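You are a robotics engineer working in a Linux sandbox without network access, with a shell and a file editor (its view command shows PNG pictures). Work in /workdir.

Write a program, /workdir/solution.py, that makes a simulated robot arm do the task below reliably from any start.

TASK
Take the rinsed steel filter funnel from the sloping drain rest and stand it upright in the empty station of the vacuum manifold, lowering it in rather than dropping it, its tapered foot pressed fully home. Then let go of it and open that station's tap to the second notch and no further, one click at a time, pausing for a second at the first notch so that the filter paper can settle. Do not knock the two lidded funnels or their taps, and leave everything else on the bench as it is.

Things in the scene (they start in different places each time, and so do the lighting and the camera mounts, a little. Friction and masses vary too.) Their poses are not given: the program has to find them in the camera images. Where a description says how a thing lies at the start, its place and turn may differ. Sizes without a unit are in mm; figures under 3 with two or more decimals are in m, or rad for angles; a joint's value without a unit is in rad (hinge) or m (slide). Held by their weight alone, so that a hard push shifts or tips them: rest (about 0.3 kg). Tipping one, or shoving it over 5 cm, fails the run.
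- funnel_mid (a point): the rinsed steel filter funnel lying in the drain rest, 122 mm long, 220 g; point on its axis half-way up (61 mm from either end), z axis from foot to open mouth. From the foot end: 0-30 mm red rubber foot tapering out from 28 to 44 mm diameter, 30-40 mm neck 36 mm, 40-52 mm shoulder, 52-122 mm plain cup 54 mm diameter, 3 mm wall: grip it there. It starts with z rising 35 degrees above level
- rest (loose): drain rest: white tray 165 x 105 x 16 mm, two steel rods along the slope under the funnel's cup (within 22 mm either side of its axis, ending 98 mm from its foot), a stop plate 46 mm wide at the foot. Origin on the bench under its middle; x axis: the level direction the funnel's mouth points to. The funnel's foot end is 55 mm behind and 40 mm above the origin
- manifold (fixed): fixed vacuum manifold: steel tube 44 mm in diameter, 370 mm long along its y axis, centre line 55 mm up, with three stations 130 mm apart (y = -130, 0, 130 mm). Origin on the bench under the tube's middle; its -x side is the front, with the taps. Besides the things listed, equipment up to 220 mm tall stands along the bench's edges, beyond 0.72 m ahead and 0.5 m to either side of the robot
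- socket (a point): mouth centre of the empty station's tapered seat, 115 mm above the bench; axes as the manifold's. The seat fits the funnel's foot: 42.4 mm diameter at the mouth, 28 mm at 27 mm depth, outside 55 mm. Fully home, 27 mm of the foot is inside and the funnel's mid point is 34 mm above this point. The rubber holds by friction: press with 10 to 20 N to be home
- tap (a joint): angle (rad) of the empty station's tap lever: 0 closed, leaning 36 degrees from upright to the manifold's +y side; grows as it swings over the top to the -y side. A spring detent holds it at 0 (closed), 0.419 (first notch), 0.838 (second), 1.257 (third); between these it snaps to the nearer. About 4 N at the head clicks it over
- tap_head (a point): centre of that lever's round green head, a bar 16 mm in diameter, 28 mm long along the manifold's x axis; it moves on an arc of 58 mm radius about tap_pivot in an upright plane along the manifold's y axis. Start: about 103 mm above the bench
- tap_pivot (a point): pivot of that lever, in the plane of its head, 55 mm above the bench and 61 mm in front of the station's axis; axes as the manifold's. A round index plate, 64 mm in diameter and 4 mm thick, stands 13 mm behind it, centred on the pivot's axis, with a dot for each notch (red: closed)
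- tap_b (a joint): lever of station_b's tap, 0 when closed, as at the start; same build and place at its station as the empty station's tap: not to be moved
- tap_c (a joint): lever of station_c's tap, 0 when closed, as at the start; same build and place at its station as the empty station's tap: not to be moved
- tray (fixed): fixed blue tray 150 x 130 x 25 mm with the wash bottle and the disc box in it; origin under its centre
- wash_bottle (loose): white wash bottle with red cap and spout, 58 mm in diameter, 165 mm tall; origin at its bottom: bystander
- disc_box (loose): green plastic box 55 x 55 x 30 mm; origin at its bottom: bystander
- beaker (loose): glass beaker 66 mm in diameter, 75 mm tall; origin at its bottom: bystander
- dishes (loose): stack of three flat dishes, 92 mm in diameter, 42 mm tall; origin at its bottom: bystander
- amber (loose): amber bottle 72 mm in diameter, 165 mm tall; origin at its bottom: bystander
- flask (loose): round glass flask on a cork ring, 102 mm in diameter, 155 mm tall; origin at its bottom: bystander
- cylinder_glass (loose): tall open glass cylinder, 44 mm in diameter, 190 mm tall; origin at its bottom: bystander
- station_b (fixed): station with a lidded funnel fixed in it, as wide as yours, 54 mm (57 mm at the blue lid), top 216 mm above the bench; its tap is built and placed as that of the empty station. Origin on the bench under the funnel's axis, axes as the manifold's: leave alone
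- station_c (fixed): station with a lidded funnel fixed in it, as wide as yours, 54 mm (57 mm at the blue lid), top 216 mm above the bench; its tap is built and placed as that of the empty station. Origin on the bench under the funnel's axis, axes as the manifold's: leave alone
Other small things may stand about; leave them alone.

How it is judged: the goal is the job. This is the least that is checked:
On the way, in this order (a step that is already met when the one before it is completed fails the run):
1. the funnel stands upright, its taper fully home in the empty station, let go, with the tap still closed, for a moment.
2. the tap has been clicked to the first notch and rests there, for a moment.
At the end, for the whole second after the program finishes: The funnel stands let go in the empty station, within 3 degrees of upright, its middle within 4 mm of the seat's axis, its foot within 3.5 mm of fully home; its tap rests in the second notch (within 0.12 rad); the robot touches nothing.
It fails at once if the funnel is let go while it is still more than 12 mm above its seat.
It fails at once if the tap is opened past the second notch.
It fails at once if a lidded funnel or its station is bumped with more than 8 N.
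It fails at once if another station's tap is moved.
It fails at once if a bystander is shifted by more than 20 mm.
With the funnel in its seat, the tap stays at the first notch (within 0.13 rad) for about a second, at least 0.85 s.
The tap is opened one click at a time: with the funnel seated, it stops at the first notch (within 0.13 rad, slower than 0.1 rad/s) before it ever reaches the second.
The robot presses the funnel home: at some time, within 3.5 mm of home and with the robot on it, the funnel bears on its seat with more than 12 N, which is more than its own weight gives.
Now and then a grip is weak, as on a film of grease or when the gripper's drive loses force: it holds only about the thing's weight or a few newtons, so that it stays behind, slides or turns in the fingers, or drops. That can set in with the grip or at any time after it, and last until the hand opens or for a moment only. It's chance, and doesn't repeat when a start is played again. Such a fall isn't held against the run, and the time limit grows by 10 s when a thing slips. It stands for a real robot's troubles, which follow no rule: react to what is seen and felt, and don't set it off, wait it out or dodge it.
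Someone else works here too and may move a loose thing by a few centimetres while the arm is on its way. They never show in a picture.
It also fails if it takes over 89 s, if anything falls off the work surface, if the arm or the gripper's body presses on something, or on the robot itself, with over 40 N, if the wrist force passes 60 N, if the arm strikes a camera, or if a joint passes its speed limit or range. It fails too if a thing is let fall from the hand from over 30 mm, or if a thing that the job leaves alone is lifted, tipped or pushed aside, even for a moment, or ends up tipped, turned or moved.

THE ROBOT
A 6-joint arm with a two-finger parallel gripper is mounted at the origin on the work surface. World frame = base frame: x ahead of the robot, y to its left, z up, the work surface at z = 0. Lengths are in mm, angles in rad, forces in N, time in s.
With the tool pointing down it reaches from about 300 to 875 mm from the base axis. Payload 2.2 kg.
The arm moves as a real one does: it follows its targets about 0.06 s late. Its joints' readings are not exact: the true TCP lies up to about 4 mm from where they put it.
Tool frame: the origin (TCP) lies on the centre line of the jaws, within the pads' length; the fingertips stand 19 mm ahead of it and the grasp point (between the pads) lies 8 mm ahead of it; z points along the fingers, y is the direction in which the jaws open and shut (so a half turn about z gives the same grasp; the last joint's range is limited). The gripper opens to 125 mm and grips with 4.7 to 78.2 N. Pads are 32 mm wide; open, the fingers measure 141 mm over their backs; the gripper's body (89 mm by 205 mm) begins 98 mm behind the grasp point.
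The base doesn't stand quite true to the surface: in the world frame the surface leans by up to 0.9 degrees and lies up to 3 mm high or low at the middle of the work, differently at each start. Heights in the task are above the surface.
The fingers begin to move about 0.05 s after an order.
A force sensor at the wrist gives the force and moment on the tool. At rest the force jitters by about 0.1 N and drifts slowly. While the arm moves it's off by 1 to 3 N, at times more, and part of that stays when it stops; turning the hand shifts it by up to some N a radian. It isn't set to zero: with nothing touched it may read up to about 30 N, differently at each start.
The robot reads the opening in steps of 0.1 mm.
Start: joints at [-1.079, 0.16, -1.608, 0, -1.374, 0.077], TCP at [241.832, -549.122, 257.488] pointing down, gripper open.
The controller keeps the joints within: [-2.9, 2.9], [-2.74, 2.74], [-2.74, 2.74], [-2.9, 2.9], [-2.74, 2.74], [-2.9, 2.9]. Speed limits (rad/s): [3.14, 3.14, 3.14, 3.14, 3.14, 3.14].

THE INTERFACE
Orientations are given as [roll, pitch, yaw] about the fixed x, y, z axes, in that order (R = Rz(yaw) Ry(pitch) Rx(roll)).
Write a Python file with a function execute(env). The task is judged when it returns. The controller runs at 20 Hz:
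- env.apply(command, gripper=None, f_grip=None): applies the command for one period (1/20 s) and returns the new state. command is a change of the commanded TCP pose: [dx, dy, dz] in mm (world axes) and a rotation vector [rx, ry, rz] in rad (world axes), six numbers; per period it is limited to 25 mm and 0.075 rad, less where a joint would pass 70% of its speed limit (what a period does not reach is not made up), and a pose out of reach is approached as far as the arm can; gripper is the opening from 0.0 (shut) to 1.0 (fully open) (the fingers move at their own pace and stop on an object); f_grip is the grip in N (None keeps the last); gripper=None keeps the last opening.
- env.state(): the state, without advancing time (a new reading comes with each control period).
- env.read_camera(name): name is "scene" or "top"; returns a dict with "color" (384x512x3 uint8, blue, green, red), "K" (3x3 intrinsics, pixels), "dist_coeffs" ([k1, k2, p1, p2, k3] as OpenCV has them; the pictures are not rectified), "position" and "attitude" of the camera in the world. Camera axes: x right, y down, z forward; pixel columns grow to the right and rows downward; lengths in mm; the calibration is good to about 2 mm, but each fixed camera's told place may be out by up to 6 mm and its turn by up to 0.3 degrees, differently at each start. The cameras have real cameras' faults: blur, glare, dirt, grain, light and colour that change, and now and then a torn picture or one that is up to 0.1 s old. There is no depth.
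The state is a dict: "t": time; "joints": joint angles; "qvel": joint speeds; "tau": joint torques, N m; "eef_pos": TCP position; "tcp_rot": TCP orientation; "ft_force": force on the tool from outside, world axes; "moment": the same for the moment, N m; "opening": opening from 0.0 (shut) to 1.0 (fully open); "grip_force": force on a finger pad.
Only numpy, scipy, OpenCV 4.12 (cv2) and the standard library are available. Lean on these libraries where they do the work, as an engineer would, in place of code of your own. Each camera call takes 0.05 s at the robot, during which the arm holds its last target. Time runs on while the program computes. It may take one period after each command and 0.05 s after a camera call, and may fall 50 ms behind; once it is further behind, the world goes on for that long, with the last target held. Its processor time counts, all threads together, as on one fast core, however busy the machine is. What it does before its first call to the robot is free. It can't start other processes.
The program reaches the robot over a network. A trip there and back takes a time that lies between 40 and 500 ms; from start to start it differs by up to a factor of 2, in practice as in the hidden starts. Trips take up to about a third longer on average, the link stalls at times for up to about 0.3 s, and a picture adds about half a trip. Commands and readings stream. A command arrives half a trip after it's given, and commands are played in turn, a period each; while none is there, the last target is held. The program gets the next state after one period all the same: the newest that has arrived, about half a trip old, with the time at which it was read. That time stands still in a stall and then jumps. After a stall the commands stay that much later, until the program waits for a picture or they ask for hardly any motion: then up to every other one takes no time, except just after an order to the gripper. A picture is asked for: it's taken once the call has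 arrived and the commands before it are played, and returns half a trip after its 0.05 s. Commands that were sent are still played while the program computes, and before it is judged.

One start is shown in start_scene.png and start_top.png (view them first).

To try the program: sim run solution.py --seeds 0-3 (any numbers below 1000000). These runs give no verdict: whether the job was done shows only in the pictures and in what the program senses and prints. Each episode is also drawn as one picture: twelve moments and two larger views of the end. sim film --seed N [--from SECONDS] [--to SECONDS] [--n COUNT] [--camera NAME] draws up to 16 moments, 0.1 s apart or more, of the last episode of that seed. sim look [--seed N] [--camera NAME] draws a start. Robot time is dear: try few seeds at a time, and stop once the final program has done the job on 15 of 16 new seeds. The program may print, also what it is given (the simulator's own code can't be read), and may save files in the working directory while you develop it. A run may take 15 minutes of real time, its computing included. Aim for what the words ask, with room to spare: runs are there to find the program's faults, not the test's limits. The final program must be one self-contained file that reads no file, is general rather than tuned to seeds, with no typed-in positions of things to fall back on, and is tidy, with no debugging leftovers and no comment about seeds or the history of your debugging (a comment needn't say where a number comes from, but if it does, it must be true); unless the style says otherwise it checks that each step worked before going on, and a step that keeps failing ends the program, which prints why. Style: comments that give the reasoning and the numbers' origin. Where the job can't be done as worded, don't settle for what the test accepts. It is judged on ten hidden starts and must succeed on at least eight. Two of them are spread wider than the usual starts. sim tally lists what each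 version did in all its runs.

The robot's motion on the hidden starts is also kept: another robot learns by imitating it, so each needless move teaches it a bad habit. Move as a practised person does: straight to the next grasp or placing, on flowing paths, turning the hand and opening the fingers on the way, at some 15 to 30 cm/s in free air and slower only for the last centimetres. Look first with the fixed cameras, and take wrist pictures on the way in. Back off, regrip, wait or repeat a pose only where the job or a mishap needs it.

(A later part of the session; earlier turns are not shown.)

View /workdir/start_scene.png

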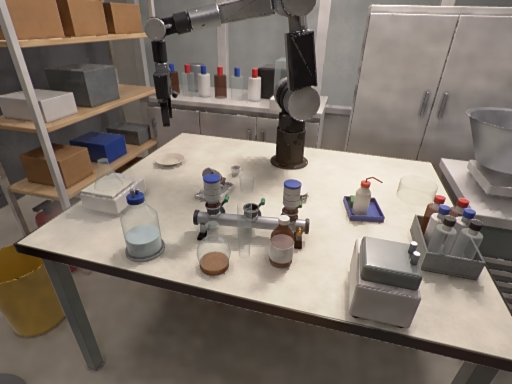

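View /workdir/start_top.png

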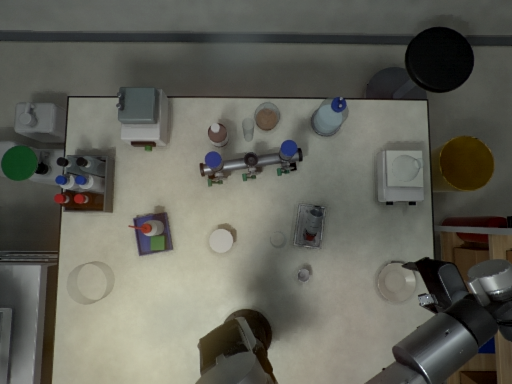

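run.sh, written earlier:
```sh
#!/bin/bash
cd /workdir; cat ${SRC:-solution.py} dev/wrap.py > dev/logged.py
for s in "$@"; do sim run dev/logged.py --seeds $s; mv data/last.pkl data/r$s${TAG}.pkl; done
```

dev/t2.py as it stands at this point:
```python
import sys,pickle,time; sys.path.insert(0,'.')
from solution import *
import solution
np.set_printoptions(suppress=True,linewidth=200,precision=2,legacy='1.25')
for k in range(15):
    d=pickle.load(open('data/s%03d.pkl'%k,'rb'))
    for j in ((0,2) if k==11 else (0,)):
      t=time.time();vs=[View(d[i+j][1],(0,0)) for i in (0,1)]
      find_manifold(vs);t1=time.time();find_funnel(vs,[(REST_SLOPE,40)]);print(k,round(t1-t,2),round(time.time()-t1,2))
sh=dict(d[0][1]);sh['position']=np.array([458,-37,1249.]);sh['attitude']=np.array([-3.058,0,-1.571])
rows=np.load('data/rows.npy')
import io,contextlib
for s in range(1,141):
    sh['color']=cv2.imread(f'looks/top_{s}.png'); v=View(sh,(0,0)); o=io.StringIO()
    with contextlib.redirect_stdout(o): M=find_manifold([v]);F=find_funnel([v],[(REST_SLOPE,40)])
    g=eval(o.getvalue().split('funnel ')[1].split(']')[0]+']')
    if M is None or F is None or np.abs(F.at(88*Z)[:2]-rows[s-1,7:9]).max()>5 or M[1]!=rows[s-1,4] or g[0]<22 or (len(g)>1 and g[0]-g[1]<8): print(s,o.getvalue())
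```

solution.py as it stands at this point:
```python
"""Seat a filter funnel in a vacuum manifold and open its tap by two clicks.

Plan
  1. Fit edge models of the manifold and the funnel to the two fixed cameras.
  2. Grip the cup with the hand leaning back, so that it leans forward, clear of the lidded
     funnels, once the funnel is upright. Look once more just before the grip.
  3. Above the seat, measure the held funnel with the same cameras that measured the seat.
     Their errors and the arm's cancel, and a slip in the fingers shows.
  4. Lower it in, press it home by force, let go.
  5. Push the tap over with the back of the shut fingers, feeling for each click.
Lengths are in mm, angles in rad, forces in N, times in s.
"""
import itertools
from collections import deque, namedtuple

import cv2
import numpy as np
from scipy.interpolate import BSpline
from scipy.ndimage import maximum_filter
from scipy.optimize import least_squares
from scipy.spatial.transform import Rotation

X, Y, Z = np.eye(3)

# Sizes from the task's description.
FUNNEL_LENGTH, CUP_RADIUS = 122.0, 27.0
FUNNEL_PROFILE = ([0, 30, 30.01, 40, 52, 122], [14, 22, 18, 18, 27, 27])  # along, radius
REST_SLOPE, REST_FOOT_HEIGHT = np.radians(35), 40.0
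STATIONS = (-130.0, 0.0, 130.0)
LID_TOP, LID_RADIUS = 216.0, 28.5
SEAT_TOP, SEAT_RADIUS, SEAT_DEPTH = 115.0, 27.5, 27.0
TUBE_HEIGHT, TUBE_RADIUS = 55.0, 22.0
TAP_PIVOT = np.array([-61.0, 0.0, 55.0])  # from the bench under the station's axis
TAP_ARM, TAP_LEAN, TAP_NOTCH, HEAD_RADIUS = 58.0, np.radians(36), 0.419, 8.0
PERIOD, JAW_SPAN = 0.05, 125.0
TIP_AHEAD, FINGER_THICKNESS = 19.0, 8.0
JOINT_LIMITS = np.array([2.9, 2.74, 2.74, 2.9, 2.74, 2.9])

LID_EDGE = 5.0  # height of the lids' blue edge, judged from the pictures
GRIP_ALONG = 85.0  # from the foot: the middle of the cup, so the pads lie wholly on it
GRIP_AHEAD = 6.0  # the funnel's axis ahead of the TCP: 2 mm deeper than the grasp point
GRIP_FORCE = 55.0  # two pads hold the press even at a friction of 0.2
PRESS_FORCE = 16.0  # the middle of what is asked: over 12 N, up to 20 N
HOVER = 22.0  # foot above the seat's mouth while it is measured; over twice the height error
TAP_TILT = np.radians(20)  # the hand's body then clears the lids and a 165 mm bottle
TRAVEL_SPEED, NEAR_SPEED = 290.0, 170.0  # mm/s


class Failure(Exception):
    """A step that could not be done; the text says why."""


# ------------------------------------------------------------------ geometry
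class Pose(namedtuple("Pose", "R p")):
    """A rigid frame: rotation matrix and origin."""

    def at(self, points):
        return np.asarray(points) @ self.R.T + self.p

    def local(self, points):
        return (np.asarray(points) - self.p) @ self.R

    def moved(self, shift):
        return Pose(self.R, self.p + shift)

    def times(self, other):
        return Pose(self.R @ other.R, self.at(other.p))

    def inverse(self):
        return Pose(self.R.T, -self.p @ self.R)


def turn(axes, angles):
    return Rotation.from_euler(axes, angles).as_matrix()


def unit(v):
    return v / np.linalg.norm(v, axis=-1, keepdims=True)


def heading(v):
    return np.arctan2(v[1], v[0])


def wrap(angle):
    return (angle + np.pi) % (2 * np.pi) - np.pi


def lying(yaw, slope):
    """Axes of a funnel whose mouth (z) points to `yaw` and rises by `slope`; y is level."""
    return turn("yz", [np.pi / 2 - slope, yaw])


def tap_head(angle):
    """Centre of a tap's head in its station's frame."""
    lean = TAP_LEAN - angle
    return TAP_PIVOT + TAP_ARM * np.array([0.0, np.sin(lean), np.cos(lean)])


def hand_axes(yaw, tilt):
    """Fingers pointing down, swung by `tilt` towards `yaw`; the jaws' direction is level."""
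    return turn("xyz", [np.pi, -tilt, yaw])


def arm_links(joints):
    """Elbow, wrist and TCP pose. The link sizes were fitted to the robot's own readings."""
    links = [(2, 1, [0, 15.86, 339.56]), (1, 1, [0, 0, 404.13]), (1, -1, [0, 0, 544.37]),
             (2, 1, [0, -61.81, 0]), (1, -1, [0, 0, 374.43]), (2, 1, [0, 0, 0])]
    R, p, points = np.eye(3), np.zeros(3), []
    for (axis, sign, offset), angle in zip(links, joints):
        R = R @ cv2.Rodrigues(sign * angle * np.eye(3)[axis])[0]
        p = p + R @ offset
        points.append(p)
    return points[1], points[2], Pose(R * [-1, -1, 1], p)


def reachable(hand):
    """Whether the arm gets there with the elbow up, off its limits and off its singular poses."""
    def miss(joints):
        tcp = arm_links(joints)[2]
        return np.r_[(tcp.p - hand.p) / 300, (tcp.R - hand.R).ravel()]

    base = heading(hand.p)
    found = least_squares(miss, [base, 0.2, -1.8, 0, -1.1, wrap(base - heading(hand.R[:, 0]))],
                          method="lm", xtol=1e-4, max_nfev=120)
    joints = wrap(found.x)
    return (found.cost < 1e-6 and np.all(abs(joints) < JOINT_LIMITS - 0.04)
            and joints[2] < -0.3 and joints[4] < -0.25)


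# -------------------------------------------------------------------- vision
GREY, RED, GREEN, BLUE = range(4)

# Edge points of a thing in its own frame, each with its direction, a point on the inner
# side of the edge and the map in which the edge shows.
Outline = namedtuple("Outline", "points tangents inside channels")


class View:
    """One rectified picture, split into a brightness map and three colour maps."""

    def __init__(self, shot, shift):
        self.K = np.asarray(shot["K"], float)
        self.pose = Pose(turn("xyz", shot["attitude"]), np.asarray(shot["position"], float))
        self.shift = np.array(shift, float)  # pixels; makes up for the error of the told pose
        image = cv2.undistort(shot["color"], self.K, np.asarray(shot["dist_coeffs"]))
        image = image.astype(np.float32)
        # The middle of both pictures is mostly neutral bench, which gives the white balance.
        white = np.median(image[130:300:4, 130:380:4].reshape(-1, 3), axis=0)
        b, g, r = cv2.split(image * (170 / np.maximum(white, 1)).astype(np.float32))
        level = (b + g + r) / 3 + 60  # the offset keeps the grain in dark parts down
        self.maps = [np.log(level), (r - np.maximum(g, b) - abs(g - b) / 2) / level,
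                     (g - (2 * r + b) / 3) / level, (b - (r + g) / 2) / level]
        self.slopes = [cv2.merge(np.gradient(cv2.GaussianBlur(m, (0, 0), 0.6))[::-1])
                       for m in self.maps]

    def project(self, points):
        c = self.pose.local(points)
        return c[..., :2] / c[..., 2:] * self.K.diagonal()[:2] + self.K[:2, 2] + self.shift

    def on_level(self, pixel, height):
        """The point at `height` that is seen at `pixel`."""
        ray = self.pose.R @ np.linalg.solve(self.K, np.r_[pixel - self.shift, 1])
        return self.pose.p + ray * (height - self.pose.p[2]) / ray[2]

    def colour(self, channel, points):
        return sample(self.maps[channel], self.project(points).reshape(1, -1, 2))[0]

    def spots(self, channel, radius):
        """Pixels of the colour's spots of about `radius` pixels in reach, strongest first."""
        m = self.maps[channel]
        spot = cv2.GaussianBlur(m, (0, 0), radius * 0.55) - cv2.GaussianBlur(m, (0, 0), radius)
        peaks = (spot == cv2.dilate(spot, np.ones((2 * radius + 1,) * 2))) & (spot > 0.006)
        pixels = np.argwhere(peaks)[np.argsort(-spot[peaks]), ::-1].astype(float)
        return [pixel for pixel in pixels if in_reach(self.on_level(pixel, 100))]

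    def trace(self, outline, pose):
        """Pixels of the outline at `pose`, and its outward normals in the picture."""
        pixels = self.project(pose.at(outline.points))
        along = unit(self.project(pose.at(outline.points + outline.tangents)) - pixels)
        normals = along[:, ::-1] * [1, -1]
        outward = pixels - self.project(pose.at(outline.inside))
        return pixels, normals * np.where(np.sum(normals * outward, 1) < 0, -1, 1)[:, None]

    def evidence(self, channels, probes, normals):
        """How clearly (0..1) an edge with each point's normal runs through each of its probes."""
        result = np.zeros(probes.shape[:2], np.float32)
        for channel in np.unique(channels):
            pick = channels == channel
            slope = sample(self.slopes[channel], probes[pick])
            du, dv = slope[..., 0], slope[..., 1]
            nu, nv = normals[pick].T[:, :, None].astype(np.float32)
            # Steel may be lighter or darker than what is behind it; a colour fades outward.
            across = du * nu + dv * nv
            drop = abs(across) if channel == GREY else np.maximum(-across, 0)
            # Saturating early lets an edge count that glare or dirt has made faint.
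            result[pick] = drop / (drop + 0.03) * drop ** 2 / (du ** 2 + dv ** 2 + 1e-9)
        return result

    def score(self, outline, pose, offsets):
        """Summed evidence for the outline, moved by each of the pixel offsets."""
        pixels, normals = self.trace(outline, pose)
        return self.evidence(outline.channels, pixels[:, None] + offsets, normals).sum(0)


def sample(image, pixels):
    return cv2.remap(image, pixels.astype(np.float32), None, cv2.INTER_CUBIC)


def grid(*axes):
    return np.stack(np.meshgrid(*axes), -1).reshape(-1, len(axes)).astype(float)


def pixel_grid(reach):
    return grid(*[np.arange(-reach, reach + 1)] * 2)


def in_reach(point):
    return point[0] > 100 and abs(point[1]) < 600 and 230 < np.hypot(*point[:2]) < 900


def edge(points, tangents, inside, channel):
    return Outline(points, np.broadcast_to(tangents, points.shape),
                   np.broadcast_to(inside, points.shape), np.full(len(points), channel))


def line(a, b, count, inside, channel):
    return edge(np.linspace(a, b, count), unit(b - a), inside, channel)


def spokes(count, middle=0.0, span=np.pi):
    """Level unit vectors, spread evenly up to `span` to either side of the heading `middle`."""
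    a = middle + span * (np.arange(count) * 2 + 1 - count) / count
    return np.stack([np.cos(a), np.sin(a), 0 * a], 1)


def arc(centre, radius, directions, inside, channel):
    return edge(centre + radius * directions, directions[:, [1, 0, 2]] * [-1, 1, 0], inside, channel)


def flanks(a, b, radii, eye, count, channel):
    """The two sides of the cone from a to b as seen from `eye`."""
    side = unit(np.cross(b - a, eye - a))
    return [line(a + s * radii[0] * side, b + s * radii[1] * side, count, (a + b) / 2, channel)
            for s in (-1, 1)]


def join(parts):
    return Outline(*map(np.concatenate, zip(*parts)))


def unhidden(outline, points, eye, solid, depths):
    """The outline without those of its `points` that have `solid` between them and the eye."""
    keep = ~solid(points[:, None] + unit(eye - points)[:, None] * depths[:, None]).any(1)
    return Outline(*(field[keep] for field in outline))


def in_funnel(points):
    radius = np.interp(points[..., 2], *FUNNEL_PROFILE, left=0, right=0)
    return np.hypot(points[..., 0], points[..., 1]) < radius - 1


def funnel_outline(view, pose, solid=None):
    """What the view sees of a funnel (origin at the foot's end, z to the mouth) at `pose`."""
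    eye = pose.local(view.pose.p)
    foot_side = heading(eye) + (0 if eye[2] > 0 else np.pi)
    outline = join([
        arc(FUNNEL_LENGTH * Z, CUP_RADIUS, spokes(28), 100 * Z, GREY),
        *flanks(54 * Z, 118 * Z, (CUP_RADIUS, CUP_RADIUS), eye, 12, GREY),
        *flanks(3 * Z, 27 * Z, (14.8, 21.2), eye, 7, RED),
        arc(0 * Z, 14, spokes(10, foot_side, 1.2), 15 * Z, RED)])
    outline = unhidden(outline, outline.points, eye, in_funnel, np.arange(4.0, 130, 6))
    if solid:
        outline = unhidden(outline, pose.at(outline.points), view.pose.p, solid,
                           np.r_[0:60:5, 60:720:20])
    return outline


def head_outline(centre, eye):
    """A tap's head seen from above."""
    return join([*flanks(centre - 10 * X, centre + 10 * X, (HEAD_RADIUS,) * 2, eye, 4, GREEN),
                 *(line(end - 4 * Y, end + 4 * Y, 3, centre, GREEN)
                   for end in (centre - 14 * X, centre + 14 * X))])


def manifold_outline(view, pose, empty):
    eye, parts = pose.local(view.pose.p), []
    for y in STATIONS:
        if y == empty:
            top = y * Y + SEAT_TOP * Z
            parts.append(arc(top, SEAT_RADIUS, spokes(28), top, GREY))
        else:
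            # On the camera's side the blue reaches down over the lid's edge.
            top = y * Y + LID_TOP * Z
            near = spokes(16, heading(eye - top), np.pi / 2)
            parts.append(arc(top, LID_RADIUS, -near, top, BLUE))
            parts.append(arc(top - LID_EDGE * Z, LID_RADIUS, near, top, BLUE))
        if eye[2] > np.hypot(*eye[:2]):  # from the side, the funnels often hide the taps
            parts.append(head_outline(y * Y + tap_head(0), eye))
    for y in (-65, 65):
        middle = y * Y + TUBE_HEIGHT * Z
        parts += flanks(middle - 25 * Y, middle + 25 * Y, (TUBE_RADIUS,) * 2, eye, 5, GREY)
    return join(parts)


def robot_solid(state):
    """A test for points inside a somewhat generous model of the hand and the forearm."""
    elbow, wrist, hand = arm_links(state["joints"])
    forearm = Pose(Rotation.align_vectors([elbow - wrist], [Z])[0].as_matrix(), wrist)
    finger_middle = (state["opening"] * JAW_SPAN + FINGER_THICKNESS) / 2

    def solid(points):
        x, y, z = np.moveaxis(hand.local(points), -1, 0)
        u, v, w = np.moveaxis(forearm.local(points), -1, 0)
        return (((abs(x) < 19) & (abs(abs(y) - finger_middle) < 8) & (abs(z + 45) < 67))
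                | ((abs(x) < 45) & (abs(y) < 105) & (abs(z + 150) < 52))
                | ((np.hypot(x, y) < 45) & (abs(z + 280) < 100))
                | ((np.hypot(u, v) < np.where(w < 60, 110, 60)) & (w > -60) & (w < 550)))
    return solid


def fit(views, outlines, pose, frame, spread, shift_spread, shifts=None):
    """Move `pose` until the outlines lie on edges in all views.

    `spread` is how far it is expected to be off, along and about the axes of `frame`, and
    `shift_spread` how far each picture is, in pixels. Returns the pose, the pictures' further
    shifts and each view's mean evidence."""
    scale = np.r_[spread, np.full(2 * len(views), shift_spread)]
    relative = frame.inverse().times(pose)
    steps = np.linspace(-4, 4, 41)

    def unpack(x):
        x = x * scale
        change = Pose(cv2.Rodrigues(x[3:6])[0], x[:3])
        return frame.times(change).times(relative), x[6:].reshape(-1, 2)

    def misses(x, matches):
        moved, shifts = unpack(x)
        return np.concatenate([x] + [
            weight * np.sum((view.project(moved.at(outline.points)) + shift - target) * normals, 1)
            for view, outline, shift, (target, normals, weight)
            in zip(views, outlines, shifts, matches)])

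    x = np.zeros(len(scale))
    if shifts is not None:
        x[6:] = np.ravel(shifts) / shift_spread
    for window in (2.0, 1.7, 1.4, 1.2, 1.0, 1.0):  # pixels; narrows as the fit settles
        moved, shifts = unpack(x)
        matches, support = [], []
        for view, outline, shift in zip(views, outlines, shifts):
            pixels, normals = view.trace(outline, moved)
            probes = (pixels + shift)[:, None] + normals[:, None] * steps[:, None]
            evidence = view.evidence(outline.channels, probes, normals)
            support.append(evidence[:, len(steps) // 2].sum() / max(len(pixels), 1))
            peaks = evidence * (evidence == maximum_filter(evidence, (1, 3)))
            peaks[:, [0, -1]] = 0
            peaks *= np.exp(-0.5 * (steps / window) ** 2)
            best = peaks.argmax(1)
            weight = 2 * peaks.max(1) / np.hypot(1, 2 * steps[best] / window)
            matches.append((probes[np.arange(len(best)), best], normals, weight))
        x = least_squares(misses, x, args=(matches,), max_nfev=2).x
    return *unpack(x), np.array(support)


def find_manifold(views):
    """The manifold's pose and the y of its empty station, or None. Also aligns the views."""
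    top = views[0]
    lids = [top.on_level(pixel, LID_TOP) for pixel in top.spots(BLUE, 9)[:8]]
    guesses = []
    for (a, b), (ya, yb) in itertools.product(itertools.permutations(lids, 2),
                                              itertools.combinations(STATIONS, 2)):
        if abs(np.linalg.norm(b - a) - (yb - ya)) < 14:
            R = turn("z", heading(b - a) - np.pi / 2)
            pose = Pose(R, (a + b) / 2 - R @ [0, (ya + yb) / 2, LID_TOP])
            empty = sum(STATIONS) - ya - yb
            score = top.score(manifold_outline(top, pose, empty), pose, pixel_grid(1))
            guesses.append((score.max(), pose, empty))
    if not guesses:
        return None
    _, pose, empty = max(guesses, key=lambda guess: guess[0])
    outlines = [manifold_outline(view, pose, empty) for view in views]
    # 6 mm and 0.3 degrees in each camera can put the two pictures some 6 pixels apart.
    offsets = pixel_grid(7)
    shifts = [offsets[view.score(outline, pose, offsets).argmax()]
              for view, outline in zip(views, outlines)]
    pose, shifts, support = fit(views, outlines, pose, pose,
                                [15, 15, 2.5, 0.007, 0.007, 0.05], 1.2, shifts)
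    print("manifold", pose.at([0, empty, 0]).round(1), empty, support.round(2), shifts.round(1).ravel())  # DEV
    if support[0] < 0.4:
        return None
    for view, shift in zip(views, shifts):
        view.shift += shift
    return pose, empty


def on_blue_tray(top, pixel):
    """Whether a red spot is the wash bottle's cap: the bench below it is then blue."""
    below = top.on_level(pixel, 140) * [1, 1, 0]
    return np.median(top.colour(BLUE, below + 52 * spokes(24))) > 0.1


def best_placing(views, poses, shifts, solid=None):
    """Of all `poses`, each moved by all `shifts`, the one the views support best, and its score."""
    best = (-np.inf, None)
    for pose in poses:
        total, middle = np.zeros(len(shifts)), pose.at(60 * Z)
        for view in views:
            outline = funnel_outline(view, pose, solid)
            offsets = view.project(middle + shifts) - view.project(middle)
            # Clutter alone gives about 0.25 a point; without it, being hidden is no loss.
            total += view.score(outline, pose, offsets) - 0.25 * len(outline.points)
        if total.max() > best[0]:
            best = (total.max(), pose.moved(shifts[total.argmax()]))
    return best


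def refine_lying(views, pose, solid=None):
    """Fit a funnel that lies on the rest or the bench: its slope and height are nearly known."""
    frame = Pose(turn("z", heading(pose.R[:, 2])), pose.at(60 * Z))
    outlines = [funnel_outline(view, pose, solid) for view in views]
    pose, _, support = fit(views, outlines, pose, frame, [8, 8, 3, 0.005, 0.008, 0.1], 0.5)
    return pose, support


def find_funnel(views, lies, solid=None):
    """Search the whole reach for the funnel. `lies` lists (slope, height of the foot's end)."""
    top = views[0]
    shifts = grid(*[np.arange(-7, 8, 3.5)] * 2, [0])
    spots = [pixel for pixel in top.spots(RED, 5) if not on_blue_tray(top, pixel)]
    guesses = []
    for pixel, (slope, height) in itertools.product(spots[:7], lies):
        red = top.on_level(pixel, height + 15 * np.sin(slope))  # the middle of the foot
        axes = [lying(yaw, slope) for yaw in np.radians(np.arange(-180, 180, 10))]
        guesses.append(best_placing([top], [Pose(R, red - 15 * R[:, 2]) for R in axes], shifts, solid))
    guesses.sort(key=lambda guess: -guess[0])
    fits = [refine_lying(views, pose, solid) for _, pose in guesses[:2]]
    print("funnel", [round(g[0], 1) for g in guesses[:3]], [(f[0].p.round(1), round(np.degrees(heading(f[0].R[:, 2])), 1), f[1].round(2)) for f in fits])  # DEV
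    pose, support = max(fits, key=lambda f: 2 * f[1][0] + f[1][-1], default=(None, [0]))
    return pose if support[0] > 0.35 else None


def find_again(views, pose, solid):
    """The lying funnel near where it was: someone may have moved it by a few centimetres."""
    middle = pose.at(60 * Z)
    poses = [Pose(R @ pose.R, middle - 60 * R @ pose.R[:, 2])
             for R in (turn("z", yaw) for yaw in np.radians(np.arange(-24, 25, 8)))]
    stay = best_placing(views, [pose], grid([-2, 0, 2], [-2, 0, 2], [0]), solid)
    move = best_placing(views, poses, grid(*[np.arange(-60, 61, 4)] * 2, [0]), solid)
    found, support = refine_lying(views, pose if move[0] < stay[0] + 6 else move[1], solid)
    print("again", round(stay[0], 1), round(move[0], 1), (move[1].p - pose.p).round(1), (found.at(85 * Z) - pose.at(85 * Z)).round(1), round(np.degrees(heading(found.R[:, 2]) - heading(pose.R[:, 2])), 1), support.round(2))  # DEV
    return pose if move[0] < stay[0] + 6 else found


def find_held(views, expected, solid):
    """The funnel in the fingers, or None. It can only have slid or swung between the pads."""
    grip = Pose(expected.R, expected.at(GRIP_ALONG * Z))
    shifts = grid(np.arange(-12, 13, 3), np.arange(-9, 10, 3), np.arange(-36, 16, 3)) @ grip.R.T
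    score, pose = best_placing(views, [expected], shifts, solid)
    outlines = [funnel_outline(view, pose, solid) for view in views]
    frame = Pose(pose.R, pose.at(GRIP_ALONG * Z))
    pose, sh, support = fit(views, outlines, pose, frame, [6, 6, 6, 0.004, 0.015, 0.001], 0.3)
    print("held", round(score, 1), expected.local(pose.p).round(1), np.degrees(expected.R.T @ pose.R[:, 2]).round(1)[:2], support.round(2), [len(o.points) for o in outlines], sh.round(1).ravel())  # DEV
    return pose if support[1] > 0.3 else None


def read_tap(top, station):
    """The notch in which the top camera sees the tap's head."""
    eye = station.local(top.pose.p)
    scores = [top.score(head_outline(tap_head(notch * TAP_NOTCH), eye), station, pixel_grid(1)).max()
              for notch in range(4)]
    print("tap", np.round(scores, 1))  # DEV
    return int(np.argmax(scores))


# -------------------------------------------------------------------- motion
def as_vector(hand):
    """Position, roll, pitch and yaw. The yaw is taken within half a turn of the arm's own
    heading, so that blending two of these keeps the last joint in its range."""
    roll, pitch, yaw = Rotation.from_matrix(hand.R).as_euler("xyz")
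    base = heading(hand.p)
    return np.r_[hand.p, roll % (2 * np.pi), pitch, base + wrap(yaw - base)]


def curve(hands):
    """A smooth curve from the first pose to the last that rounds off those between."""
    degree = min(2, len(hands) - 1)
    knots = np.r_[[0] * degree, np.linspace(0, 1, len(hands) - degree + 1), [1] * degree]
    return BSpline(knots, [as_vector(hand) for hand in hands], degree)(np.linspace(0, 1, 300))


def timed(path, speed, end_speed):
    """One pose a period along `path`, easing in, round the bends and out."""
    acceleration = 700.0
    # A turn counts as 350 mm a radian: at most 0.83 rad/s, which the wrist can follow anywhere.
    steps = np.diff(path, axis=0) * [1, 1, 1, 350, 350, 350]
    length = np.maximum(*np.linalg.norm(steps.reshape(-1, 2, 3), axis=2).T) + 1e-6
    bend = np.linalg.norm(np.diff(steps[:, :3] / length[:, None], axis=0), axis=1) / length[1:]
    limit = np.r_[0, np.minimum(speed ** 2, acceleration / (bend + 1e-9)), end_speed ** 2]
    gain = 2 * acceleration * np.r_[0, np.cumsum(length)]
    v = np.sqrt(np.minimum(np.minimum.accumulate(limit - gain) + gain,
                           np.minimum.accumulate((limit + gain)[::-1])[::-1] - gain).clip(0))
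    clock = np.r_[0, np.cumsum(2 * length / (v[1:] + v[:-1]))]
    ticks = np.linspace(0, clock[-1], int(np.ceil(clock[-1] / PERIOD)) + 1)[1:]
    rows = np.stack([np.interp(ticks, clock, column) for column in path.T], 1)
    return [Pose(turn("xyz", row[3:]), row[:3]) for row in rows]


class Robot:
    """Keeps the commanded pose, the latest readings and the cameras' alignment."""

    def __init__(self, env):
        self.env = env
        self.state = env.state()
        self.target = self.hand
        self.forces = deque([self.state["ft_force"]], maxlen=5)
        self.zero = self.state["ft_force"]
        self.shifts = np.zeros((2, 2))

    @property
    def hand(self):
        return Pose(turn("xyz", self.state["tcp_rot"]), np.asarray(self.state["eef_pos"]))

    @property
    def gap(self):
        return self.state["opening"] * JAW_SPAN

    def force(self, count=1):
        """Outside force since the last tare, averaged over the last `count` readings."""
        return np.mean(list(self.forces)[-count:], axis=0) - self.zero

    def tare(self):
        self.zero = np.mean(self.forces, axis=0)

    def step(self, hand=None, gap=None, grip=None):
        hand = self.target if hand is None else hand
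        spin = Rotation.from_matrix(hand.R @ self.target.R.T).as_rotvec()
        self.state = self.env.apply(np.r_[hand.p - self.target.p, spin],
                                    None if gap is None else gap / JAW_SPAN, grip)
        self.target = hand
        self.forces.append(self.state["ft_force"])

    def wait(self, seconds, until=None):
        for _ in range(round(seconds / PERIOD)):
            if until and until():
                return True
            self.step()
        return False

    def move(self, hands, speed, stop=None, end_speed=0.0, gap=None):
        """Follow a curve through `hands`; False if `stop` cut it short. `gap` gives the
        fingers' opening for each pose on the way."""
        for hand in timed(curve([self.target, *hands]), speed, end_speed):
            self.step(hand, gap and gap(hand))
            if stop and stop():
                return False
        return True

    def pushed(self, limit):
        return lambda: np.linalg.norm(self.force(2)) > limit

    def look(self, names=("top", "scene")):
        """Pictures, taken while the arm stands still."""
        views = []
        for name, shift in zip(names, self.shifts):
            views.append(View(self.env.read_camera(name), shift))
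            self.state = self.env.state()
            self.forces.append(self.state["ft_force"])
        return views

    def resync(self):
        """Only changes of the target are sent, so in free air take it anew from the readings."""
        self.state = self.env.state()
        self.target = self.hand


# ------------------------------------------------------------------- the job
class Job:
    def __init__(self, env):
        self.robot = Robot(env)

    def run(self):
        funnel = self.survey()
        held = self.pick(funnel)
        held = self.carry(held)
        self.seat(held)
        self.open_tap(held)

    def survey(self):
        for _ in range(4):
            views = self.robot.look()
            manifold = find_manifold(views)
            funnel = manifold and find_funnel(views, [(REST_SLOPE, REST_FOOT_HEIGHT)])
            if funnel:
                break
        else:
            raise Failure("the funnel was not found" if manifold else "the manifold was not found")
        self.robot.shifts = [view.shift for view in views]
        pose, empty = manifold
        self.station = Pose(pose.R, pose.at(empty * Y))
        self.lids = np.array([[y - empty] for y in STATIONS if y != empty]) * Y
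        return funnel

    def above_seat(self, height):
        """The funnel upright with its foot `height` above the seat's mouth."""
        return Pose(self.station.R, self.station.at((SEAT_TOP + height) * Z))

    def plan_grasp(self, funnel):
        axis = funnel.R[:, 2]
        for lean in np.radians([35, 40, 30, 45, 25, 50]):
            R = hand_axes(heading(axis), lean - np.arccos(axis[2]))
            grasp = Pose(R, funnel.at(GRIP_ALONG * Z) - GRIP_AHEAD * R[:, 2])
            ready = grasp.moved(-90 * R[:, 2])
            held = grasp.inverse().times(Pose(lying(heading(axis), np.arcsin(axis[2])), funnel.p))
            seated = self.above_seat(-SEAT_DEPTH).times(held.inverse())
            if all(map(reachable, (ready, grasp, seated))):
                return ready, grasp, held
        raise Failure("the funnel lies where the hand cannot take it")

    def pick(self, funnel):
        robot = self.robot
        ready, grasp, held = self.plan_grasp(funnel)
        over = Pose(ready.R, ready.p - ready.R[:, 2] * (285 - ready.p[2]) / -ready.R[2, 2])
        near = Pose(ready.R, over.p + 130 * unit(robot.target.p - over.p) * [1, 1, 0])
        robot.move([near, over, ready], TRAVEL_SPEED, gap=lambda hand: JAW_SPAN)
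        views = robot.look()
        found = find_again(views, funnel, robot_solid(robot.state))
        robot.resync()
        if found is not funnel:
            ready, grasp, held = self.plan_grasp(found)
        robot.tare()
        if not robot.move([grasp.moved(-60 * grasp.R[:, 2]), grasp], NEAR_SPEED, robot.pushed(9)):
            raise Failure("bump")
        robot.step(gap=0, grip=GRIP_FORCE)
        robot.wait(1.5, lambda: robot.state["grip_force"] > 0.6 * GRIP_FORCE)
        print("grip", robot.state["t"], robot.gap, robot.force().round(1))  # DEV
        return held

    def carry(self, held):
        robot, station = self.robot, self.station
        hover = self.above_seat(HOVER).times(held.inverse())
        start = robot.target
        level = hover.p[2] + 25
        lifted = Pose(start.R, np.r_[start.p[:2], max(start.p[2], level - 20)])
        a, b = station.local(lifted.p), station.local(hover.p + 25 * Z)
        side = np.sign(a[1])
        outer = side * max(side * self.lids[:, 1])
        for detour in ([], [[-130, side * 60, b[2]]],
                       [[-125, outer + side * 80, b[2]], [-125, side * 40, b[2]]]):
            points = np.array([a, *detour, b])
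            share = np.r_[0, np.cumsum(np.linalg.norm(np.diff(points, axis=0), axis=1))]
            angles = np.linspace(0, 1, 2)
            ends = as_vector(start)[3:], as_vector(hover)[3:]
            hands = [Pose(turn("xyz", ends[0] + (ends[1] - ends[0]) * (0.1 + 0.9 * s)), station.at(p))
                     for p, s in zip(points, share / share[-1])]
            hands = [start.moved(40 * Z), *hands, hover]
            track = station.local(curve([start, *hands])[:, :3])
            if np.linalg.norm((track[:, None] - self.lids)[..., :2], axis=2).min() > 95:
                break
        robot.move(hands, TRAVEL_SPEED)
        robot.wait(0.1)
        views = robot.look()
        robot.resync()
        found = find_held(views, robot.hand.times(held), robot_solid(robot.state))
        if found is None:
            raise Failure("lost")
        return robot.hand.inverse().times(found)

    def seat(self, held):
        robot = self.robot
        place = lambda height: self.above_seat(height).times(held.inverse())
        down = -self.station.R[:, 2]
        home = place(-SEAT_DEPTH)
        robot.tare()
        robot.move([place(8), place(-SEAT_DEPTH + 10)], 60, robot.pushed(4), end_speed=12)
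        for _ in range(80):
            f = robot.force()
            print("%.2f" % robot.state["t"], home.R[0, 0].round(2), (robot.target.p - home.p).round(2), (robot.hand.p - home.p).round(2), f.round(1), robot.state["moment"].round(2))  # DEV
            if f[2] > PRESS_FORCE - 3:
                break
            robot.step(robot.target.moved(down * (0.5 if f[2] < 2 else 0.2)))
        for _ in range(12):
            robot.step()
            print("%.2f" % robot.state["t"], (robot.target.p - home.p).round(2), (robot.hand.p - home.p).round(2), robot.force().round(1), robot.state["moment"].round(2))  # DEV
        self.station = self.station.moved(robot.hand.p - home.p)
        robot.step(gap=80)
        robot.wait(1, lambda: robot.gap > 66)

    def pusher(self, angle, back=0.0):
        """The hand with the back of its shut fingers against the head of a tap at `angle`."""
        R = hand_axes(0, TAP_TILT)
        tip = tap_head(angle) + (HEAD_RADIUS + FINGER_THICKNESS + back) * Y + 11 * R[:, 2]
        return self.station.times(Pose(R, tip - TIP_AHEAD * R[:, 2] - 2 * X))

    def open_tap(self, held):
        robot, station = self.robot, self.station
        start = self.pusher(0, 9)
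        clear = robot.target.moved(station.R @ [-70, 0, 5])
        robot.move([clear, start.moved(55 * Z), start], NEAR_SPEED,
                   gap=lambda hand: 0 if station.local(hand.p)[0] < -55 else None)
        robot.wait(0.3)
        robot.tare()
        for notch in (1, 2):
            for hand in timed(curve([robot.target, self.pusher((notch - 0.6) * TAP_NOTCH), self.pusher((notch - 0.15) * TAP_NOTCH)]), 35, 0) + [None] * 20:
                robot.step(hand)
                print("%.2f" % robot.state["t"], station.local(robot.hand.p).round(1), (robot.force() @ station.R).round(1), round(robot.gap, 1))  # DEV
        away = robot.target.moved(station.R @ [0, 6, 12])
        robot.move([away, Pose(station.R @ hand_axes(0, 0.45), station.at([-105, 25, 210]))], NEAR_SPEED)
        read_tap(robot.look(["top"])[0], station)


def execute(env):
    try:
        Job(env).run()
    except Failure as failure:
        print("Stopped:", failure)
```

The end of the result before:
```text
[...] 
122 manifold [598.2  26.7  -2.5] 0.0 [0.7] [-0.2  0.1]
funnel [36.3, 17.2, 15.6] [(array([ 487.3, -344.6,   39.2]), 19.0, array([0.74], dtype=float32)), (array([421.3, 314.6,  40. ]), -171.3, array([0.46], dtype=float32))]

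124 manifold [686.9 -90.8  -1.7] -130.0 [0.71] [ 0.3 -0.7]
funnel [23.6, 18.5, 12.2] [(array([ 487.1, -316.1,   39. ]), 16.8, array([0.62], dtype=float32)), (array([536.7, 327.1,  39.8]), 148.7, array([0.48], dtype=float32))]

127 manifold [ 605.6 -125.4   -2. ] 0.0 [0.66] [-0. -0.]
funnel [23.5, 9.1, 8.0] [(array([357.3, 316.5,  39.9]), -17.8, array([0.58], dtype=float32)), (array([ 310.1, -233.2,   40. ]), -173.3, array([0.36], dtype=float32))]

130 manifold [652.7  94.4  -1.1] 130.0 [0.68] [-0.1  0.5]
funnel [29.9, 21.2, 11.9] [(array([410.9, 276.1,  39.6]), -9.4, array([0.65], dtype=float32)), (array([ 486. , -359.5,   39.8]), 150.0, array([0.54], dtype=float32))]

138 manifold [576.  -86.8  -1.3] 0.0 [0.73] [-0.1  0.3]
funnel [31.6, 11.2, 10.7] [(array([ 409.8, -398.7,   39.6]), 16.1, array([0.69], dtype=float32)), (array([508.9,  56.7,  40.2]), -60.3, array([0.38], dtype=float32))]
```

```bash
cd /workdir; python3 - <<'E'
s=open('solution.py').read()
s=s.replace('''        m = self.maps[channel]
''','''        # Counting only what exceeds the surroundings removes the cast of a coloured lamp.
        m = self.maps[channel]
        cast = median_filter(m[::8, ::8], 9)
        m = np.maximum(m - cv2.resize(cast, m.shape[::-1]), 0)
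''').replace("import maximum_filter","import maximum_filter, median_filter")
s=s.replace("return np.median(top.colour(BLUE, below + 52 * spokes(24))) > 0.1","return np.mean(top.colour(BLUE, below + 55 * spokes(24)) > 0.12) > 0.27")
open('solution.py','w').write(s)
s=open('dev/t2.py').read()
s=s.replace("for k in range(15)","for k in range(1)").replace("rows[s-1,7:9]).max()>5","rows[s-1,7:9]).max()>9").replace("g[0]<22","g[0]<20").replace("print(s,o.getvalue())","print(s,rows[s-1,7:10],o.getvalue().split('funnel')[1],[(v.on_level(p,48)[:2].round(),on_blue_tray(v,p)) for p in v.spots(RED,5)[:8]])")
open('dev/t2.py','w').write(s)
E
OMP_NUM_THREADS=1 python3 dev/t2.py | sed 's/array//g; s/, dtype=float32//g'
```

```text
manifold [638.  -86.5  -0.8] 0.0 [0.66 0.78] [-0.5 -2.5  0.3 -1.6]
funnel [24.7, 18.7, 16.6] [(([285.1, 377.6,  40.7]), -19.8, ([0.59, 0.64])), (([526.8, 586.8,  41.7]), 91.1, ([0.45, 0.31]))]
0 0.08 0.16
11 [488.48 616.28  89.76]  [24.4, 17.5, 3.2] [(([ 369.1, -439.8,   39.7]), 1.7, ([0.54])), (([487.6, 544. ,  40.2]), 89.5, ([0.47]))]
 [(([447., 254.]), True), (([ 371., -437.]), False), (([734.,  27.]), False), (([489., 553.]), False), (([501., 248.]), False), (([757., 167.]), False), (([730., 202.]), False), (([566.,  38.]), False)]
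18 [462.82 271.25  14.07]  [28.6, 22.6, 11.2] [(([392.9, 255.7,  39. ]), 12.9, ([0.66])), (([532.6, 546.5,  40.8]), 89.6, ([0.54]))]
 [(([ 509., -360.]), True), (([399., 253.]), False), (([532., 555.]), False), (([ 783., -132.]), False), (([ 287., -231.]), False), (([798.,   8.]), False), (([ 567., -338.]), False), (([806., -39.]), False)]
26 [478.37 275.23  23.93]  [27.9, 22.3, 10.9] [(([412. , 245.2,  39.4]), 24.0, ([0.68])), (([516.6, 559.9,  40.1]), 89.6, ([0.55]))]
 [(([ 568., -356.]), True), (([419., 248.]), False), (([518., 564.]), False), (([780., 169.]), False), (([732.,  37.]), False), (([744., -14.]), False), (([561., 140.]), False), (([ 229., -614.]), False)]
28 [ 634.8  -272.32   25.18]  [26.8, 20.1, 11.1] [(([ 563. , -309.2,   39.9]), 27.8, ([0.63])), (([512.4, 545. ,  40.4]), 103.8, ([0.52]))]
 [(([396., 355.]), True), (([ 572., -301.]), False), (([510., 553.]), False), (([732., -12.]), False), (([348., 361.]), True), (([ 732., -156.]), False), (([ 740., -106.]), False), (([642., 246.]), False)]
31 [454.72 233.79 -12.45]  [23.3, 19.3, 11.2] [(([382.7, 248. ,  40. ]), -11.6, ([0.57])), (([499.9, 578.3,  40. ]), 87.4, ([0.51]))]
 [(([ 426., -414.]), True), (([385., 251.]), False), (([510., 590.]), False), (([783.,  68.]), False), (([677.,  86.]), False), (([759., 137.]), False), (([736., 180.]), False), (([ 491., -530.]), False)]
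32 [ 624.76 -105.7   176.44]  [16.2, 15.5, 15.4] [(([313.1, 470. ,  39.6]), -14.6, ([0.48])), (([ 608.6, -116.5,   39.5]), 97.9, ([0.46]))]
 [(([ 416., -222.]), True), (([ 612., -113.]), False), (([ 686., -113.]), False), (([315., 470.]), False), (([ 769., -184.]), False), (([670., -74.]), False), (([647., 250.]), False), (([777., 101.]), False)]
39 [ 544.6  -341.05   36.43]  [20.9, 16.6, 10.7] [(([ 477.4, -383.5,   39.7]), 31.8, ([0.51])), (([518.6, 571.2,  40.4]), 91.9, ([0.46]))]
 [(([409., 308.]), True), (([ 488., -381.]), False), (([515., 579.]), False), (([784.,  37.]), False), (([ 808., -115.]), False), (([792., -10.]), False), (([705., 211.]), False)]
56 [396.34 416.27  -5.41]  [26.4, 19.1, 10.7] [(([324.6, 422.8,  39.4]), -5.0, ([0.57])), (([487.2, 566.4,  40.6]), 90.6, ([0.51]))]
 [(([ 505., -220.]), True), (([327., 421.]), False), (([ 826., -142.]), False), (([490., 602.]), False), (([486., 575.]), False), (([802.,  11.]), False), (([794.,  57.]), False), (([671., -75.]), False)]
57 [ 355.14 -288.82  -26.75]  [25.2, 19.2, 15.5] [(([ 291.5, -255.7,   39.4]), -27.3, ([0.62])), (([493.1, 553.5,  40.3]), 89.4, ([0.5]))]
 [(([495., 415.]), True), (([ 295., -258.]), False), (([795., 136.]), False), (([495., 473.]), False), (([491., 560.]), False), (([499., 587.]), False), (([791., -32.]), False), (([776.,  15.]), False)]
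58 [ 670.61 -191.72   24.44]  [25.3, 21.1, 19.6] [(([ 602.9, -221.7,   40.5]), 23.6, ([0.61])), (([504.2, 619.8,  39.6]), 20.3, ([0.54]))]
 [(([378., 443.]), True), (([518., 627.]), False), (([ 607., -220.]), False), (([495., 550.]), False), (([ 812., -152.]), False), (([427., 452.]), False), (([587., 200.]), False), (([728., -50.]), False)]
65 [406.57 404.5   -4.39]  [26.8, 20.8, 14.8] [(([331.7, 411.9,  40.1]), -7.9, ([0.61])), (([540.4, 598.8,  40.1]), 99.6, ([0.52]))]
 [(([ 372., -298.]), True), (([335., 409.]), False), (([532., 607.]), False), (([ 822., -162.]), False), (([730., -33.]), False), (([778.,   2.]), False), (([758., 500.]), False), (([750.,   6.]), False)]
67 [ 464.42 -259.22  -16.98]  [26.7, 21.5, 13.0] [(([ 395.8, -236.8,   40.2]), -17.2, ([0.65])), (([517.2, 613.3,  40. ]), 88.5, ([0.53]))]
 [(([627., 406.]), True), (([ 397., -238.]), False), (([515., 625.]), False), (([ 729., -119.]), False), (([690., 412.]), False), (([789.,  17.]), False), (([769.,  60.]), False), (([694.,  29.]), False)]
76 [ 378.19  460.49 -108.92]  [14.5, 14.2, 12.0] [(([ 368.2, -165.8,   39.2]), -10.2, ([0.52])), (([510.9, 584.6,  39.8]), 93.4, ([0.44]))]
 [(([366., 483.]), True), (([ 370., -172.]), False), (([404., 526.]), False), (([510., 595.]), False), (([724.,   7.]), False), (([ 775., -160.]), False), (([775.,  15.]), False), (([760., -12.]), False)]
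94 [556.12 175.25 -75.61]  [23.8, 18.0, 14.5] [(([308.3, 366.6,  40.1]), -4.7, ([0.59])), (([502.6, 627.5,  40.2]), 39.6, ([0.48]))]
 [(([ 542., -302.]), True), (([481., -76.]), False), (([558., -95.]), False), (([311., 362.]), False), (([542., 242.]), False), (([631., 221.]), False), (([516., 628.]), False), (([757., 453.]), False)]
97 [589.27 392.1  -24.82]  [24.9, 17.8, 14.4] [(([523.9, 421.7,  38.9]), -23.6, ([0.6])), (([ 486.7, -358.1,   40.5]), 88.1, ([0.54]))]
 [(([ 492., -305.]), True), (([527., 422.]), False), (([ 488., -355.]), False), (([800.,  13.]), False), (([765., 184.]), False), (([729., 215.]), False), (([500., 302.]), False), (([523., 628.]), False)]
101 [ 462.85 -317.36  -11.87]  [22.6, 19.6, 13.3] [(([ 392.1, -301.6,   40.3]), -12.4, ([0.58])), (([523.4, 560. ,  40. ]), 90.9, ([0.5]))]
 [(([559., 370.]), True), (([ 395., -302.]), False), (([532., 565.]), False), (([ 822., -154.]), False), (([547., 428.]), True), (([754., 170.]), False), (([786., 127.]), False), (([ 524., -584.]), False)]
110 [ 524.04 -224.57   22.5 ]  [26.8, 19.8, 13.5] [(([ 457.4, -251.4,   39. ]), 22.4, ([0.59])), (([470.8, 255.6,  40.3]), -70.2, ([0.51]))]
 [(([373., 475.]), True), (([ 460., -250.]), False), (([479., -71.]), False), (([475., 250.]), False), (([517., 557.]), False), (([320., 484.]), False), (([563., 248.]), False), (([555., -71.]), False)]
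111 [ 434.55 -291.74   -3.29]  [23.1, 20.3, 13.9] [(([ 362.5, -287.4,   39.2]), -3.9, ([0.57])), (([481.4, 571.5,  40.3]), 90.5, ([0.51]))]
 [(([533., 396.]), True), (([ 366., -287.]), False), (([487., 578.]), False), (([ 775., -201.]), False), (([727.,  17.]), False), (([739., -33.]), False), (([591., 378.]), False), (([657., 168.]), False)]
116 [826.7  131.62 -70.77]  [10.6, 10.0, 3.6] [(([513. , 601.3,  39.8]), 91.2, ([0.39])), (([245.5, 364.9,  39.7]), 11.4, ([0.45]))]
 [(([ 389., -283.]), True), (([812., 190.]), False), (([ 804., -185.]), False), (([ 828., -142.]), False), (([247., 369.]), False), (([ 423., -330.]), True), (([514., 621.]), False), (([ 712., -529.]), False)]
124 [ 556.44 -293.75   15.63]  [23.6, 16.2, 9.2] [(([ 487. , -315.9,   38.9]), 16.6, ([0.62])), (([515.7, 549.1,  40.2]), 105.0, ([0.47]))]
 [(([532., 394.]), True), (([ 489., -314.]), False), (([512., 557.]), False), (([774., -32.]), False), (([790., 136.]), False), (([486., 419.]), True), (([818., 101.]), False)]
131 [ 471.86 -315.25  -25.17]  [27.0, 20.7, 3.3] [(([ 407.4, -285.3,   39.6]), -21.1, ([0.6])), (([523.7, 547.1,  40.5]), 89.3, ([0.51]))]
 [(([526., 340.]), True), (([ 412., -286.]), False), (([526., 555.]), False), (([541., 398.]), True), (([ 800., -171.]), False), (([788.,  94.]), False), (([772., 136.]), False)]
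```

```bash
cd /workdir; sed -i 's/abs(point\[1\]) < 600/abs(point[1]) < 520/; s/for _, pose in guesses\[:2\]\]/for _, pose in guesses[:3]]/' solution.py; dev/run.sh 1
```

```text
seed 1: ran (16.61 s, 0.3 s of it while the program computed)
  peaks (forces smoothed over 0.04 s; joint_speed as a share of its limit): {'wrist_N': 16.42, 'joint_speed': 0.31}
  printed:
    manifold [508.  101.2  -3.9] 130.0 [0.7  0.76] [-1.2  0.2 -1.3  1.4]
    funnel [np.float64(28.5), np.float64(12.9), np.float64(8.3)] [(array([ 323.7, -337.9,   40.4]), np.float64(-25.7), array([0.65, 0.67], dtype=float32)), (array([553.1, 150.6,  40.4]), np.float64(-150.4), array([0.43, 0.2 ], dtype=float32)), (array([455.9, 116.7,  44.7]), np.float64(-10.4), array([0.39, 0.43], dtype=float32))]
    again 41.8 41.4 [-4.  0.  0.] [-1.2 -0.4 -0.7] -1.6 [0.58 0.69]
    grip 4.2667 54.192658349328205 [3.1 1.  1.2]
    held 28.3 [-11.5   5.4  -4.6] [-0. -0.] [0.75 0.55] [24, 58] [-0. -0. -0. -0.]
    8.17 0.81 [-0.   -0.   14.06] [ 0.94  1.22 22.46] [-13.4  -2.6  15.9] [ 0.18  0.44 -0.06]
    8.22 [-0.   -0.   14.06] [ 3.38  1.69 22.59] [-1.2 -0.5  9.7] [ 0.01  0.3  -0.16]
    8.27 [-0.   -0.   14.06] [ 5.74  2.35 22.49] [-3.5 -1.5 15.8] [ 0.14 -0.11 -0.16]
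    8.32 [-0.   -0.   14.06] [ 7.22  2.72 22.42] [-3.5 -1.5 19. ] [ 0.26 -0.43 -0.15]
    8.37 [-0.   -0.   14.06] [ 7.34  2.76 22.43] [-3.4 -1.8 18.4] [ 0.17 -0.41 -0.19]
    8.42 [-0.   -0.   14.06] [ 7.35  2.76 22.43] [-3.1 -1.7 18.4] [ 0.17 -0.4  -0.18]
    8.47 [-0.   -0.   14.06] [ 7.34  2.76 22.43] [-3.1 -1.8 18.1] [ 0.17 -0.41 -0.19]
    8.52 [-0.   -0.   14.06] [ 7.34  2.76 22.43] [-3.4 -1.7 18.3] [ 0.17 -0.41 -0.17]
    8.57 [-0.   -0.   14.06] [ 7.35  2.76 22.44] [-3.4 -1.7 18.1] [ 0.17 -0.42 -0.18]
    8.62 [-0.   -0.   14.06] [ 7.34  2.76 22.43] [-3.3 -1.7 18.1] [ 0.17 -0.41 -0.19]
    8.67 [-0.   -0.   14.06] [ 7.34  2.76 22.43] [-3.4 -1.5 18.2] [ 0.16 -0.42 -0.2 ]
    8.72 [-0.   -0.   14.06] [ 7.34  2.76 22.43] [-3.3 -1.6 18. ] [ 0.17 -0.42 -0.18]
    8.77 [-0.   -0.   14.06] [ 7.35  2.76 22.43] [-3.1 -1.9 18.3] [ 0.17 -0.41 -0.19]
    10.67 [-65.   59.3 109.2] [-0.3  0.1  0.5] 0.5
    10.72 [-64.7  59.5 109.5] [0.  0.2 0.9] 0.5
    10.77 [-65.   59.4 109.2] [-0.2  0.2  0.1] 0.5
    10.82 [-65.1  58.9 109.3] [-0.8  1.3 -0.3] 0.5
    10.87 [-64.5  57.6 110.2] [-0.4  0.5  0.6] 0.5
    10.92 [-64.4  55.9 110.8] [0.5 0.6 1.1] 0.5
    10.97 [-64.9  53.9 110.9] [-0.2  0.2  0.9] 0.5
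    11.02 [-65.2  52.  111.3] [-0.5  0.   0.4] 0.5
    11.07 [-65.   50.3 111.9] [-0.5  0.4  0.9] 0.5
    11.12 [-65.1  48.5 112.3] [ 0.1 -0.   0.7] 0.5
    11.17 [-65.3  46.7 112.7] [-0.1 -0.2  0.2] 0.5
    11.22 [-65.2  45.  113.3] [0.  0.4 0.8] 0.5
    11.27 [-65.1  43.4 114. ] [0.1 0.1 0.3] 0.5
    11.32 [-65.   41.7 114.6] [0.1 1.  0.7] 0.5
    11.37 [-65.   40.1 115.1] [0.3 0.3 0.7] 0.5
    11.42 [-65.   38.5 115.7] [ 0.2  0.2 -0. ] 0.5
    11.47 [-65.   36.9 116.3] [ 0.4 -0.1  0.1] 0.5
    11.52 [-65.   35.3 116.9] [ 0.  -0.4  0.3] 0.5
    11.57 [-65.   33.7 117.5] [-0.3 -0.   0. ] 0.5
    11.62 [-64.9  32.2 118. ] [-0.7 -0.4  0.3] 0.5
    11.67 [-64.8  31.6 118.4] [-0.3 -0.7  0.4] 0.5
    11.72 [-64.7  31.7 118.4] [-0.  -0.2  0.5] 0.5
    11.77 [-64.9  31.7 118.3] [-0.1 -0.   0.4] 0.5
    11.82 [-64.9  31.7 118.3] [-0.1  0.   0.2] 0.5
    11.87 [-64.8  31.7 118.4] [-0.1  0.2  0.4] 0.5
    11.92 [-64.8  31.7 118.4] [-0.3  0.2  0.3] 0.5
    11.97 [-64.9  31.7 118.3] [-0.1 -0.2  0.2] 0.5
    12.02 [-64.8  31.7 118.3] [ 0.1 -0.1  0.4] 0.5
    12.07 [-64.8  31.7 118.4] [-0.  -0.3  0.4] 0.5
    12.12 [-64.9  31.7 118.3] [-0.1  0.   0.3] 0.5
    12.17 [-64.9  31.7 118.3] [-0.3 -0.   0.2] 0.5
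    12.22 [-64.8  31.7 118.4] [0.1 0.  0.6] 0.5
    12.27 [-64.8  31.7 118.4] [-0.   0.1  0.2] 0.5
    12.32 [-64.9  31.7 118.3] [-0.2  0.   0.4] 0.5
    12.37 [-64.8  31.7 118.3] [-0.2  0.   0.3] 0.5
    12.42 [-64.8  31.8 118.4] [-0.2 -0.3  0.7] 0.5
    12.47 [-64.9  31.9 118.3] [-0.1  0.1  0.6] 0.5
    12.52 [-64.9  31.9 118.3] [-0.3  0.2  0.6] 0.5
    12.57 [-64.8  32.  118.4] [-0.  -0.   0.6] 0.5
    12.62 [-64.9  32.  118.4] [0.  0.  0.8] 0.5
    12.67 [-64.9  32.1 118.3] [-0.1  0.1  0.8] 0.5
    12.72 [-65.1  31.8 118.2] [-0.6  1.   1.1] 0.5
    12.77 [-65.3  30.  118.1] [-0.7 -0.4  0.9] 0.5
    12.82 [-65.5  28.1 118.1] [-0.   0.2  0.3] 0.5
    12.87 [-65.3  26.2 118.5] [ 0.3 -0.1  0.2] 0.5
    12.92 [-65.2  24.2 118.8] [0.3 0.2 1.1] 0.5
    12.97 [-65.2  22.3 119. ] [0.  0.3 0.8] 0.5
    13.02 [-65.1  20.5 119.3] [-0.4 -0.3  0.6] 0.5
    13.07 [-65.   18.6 119.5] [0.  0.1 0.6] 0.5
    13.12 [-65.   16.8 119.6] [0.1 0.6 0.8] 0.5
    13.17 [-65.   15.  119.7] [-0.1  0.7  1. ] 0.5
    13.22 [-65.   13.3 119.7] [ 0.5 -0.4  1.1] 0.5
    13.27 [-65.   11.5 119.7] [0.5 0.7 0.4] 0.5
    13.32 [-65.    9.8 119.7] [0.4 0.6 0.5] 0.5
    13.37 [-65.1   8.1 119.6] [ 0.2 -0.3  0.8] 0.5
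    13.42 [-65.2   7.4 119.6] [-0.2 -0.6  0.4] 0.5
    13.47 [-65.1   7.5 119.6] [-0.  -0.   0.7] 0.5
    13.52 [-65.1   7.5 119.6] [-0.   0.4  0.7] 0.5
    13.57 [-65.1   7.5 119.6] [-0.  -0.   0.7] 0.5
    13.62 [-65.2   7.5 119.6] [-0.2  0.1  0.2] 0.5
    13.67 [-65.1   7.5 119.6] [0.3 0.  0.6] 0.5
    13.72 [-65.1   7.5 119.6] [-0.4  0.   0.4] 0.5
    13.77 [-65.1   7.5 119.6] [0.1 0.1 0.4] 0.5
    13.82 [-65.1   7.5 119.6] [0.  0.1 0.2] 0.5
    13.87 [-65.1   7.5 119.6] [0.3 0.3 0.4] 0.5
    13.92 [-65.1   7.5 119.6] [-0.1  0.3  0.6] 0.5
    13.97 [-65.1   7.5 119.6] [-0.3  0.1  0.1] 0.5
    14.02 [-65.1   7.5 119.6] [-0.  -0.1  0.2] 0.5
    14.07 [-65.1   7.6 119.6] [-0.1  0.   0.6] 0.5
    14.12 [-65.1   7.7 119.6] [ 0.  -0.   0.4] 0.5
    14.17 [-65.1   7.8 119.6] [ 0.1 -0.   0.6] 0.5
    14.22 [-65.1   7.8 119.6] [0.  0.  0.2] 0.5
    14.27 [-65.1   7.9 119.6] [0.  0.1 0.4] 0.5
    tap [7.5 1.5 3.5 0.1]
seed 1 drawn, picture: /workdir/pics/film_17_1.png
1 run
```

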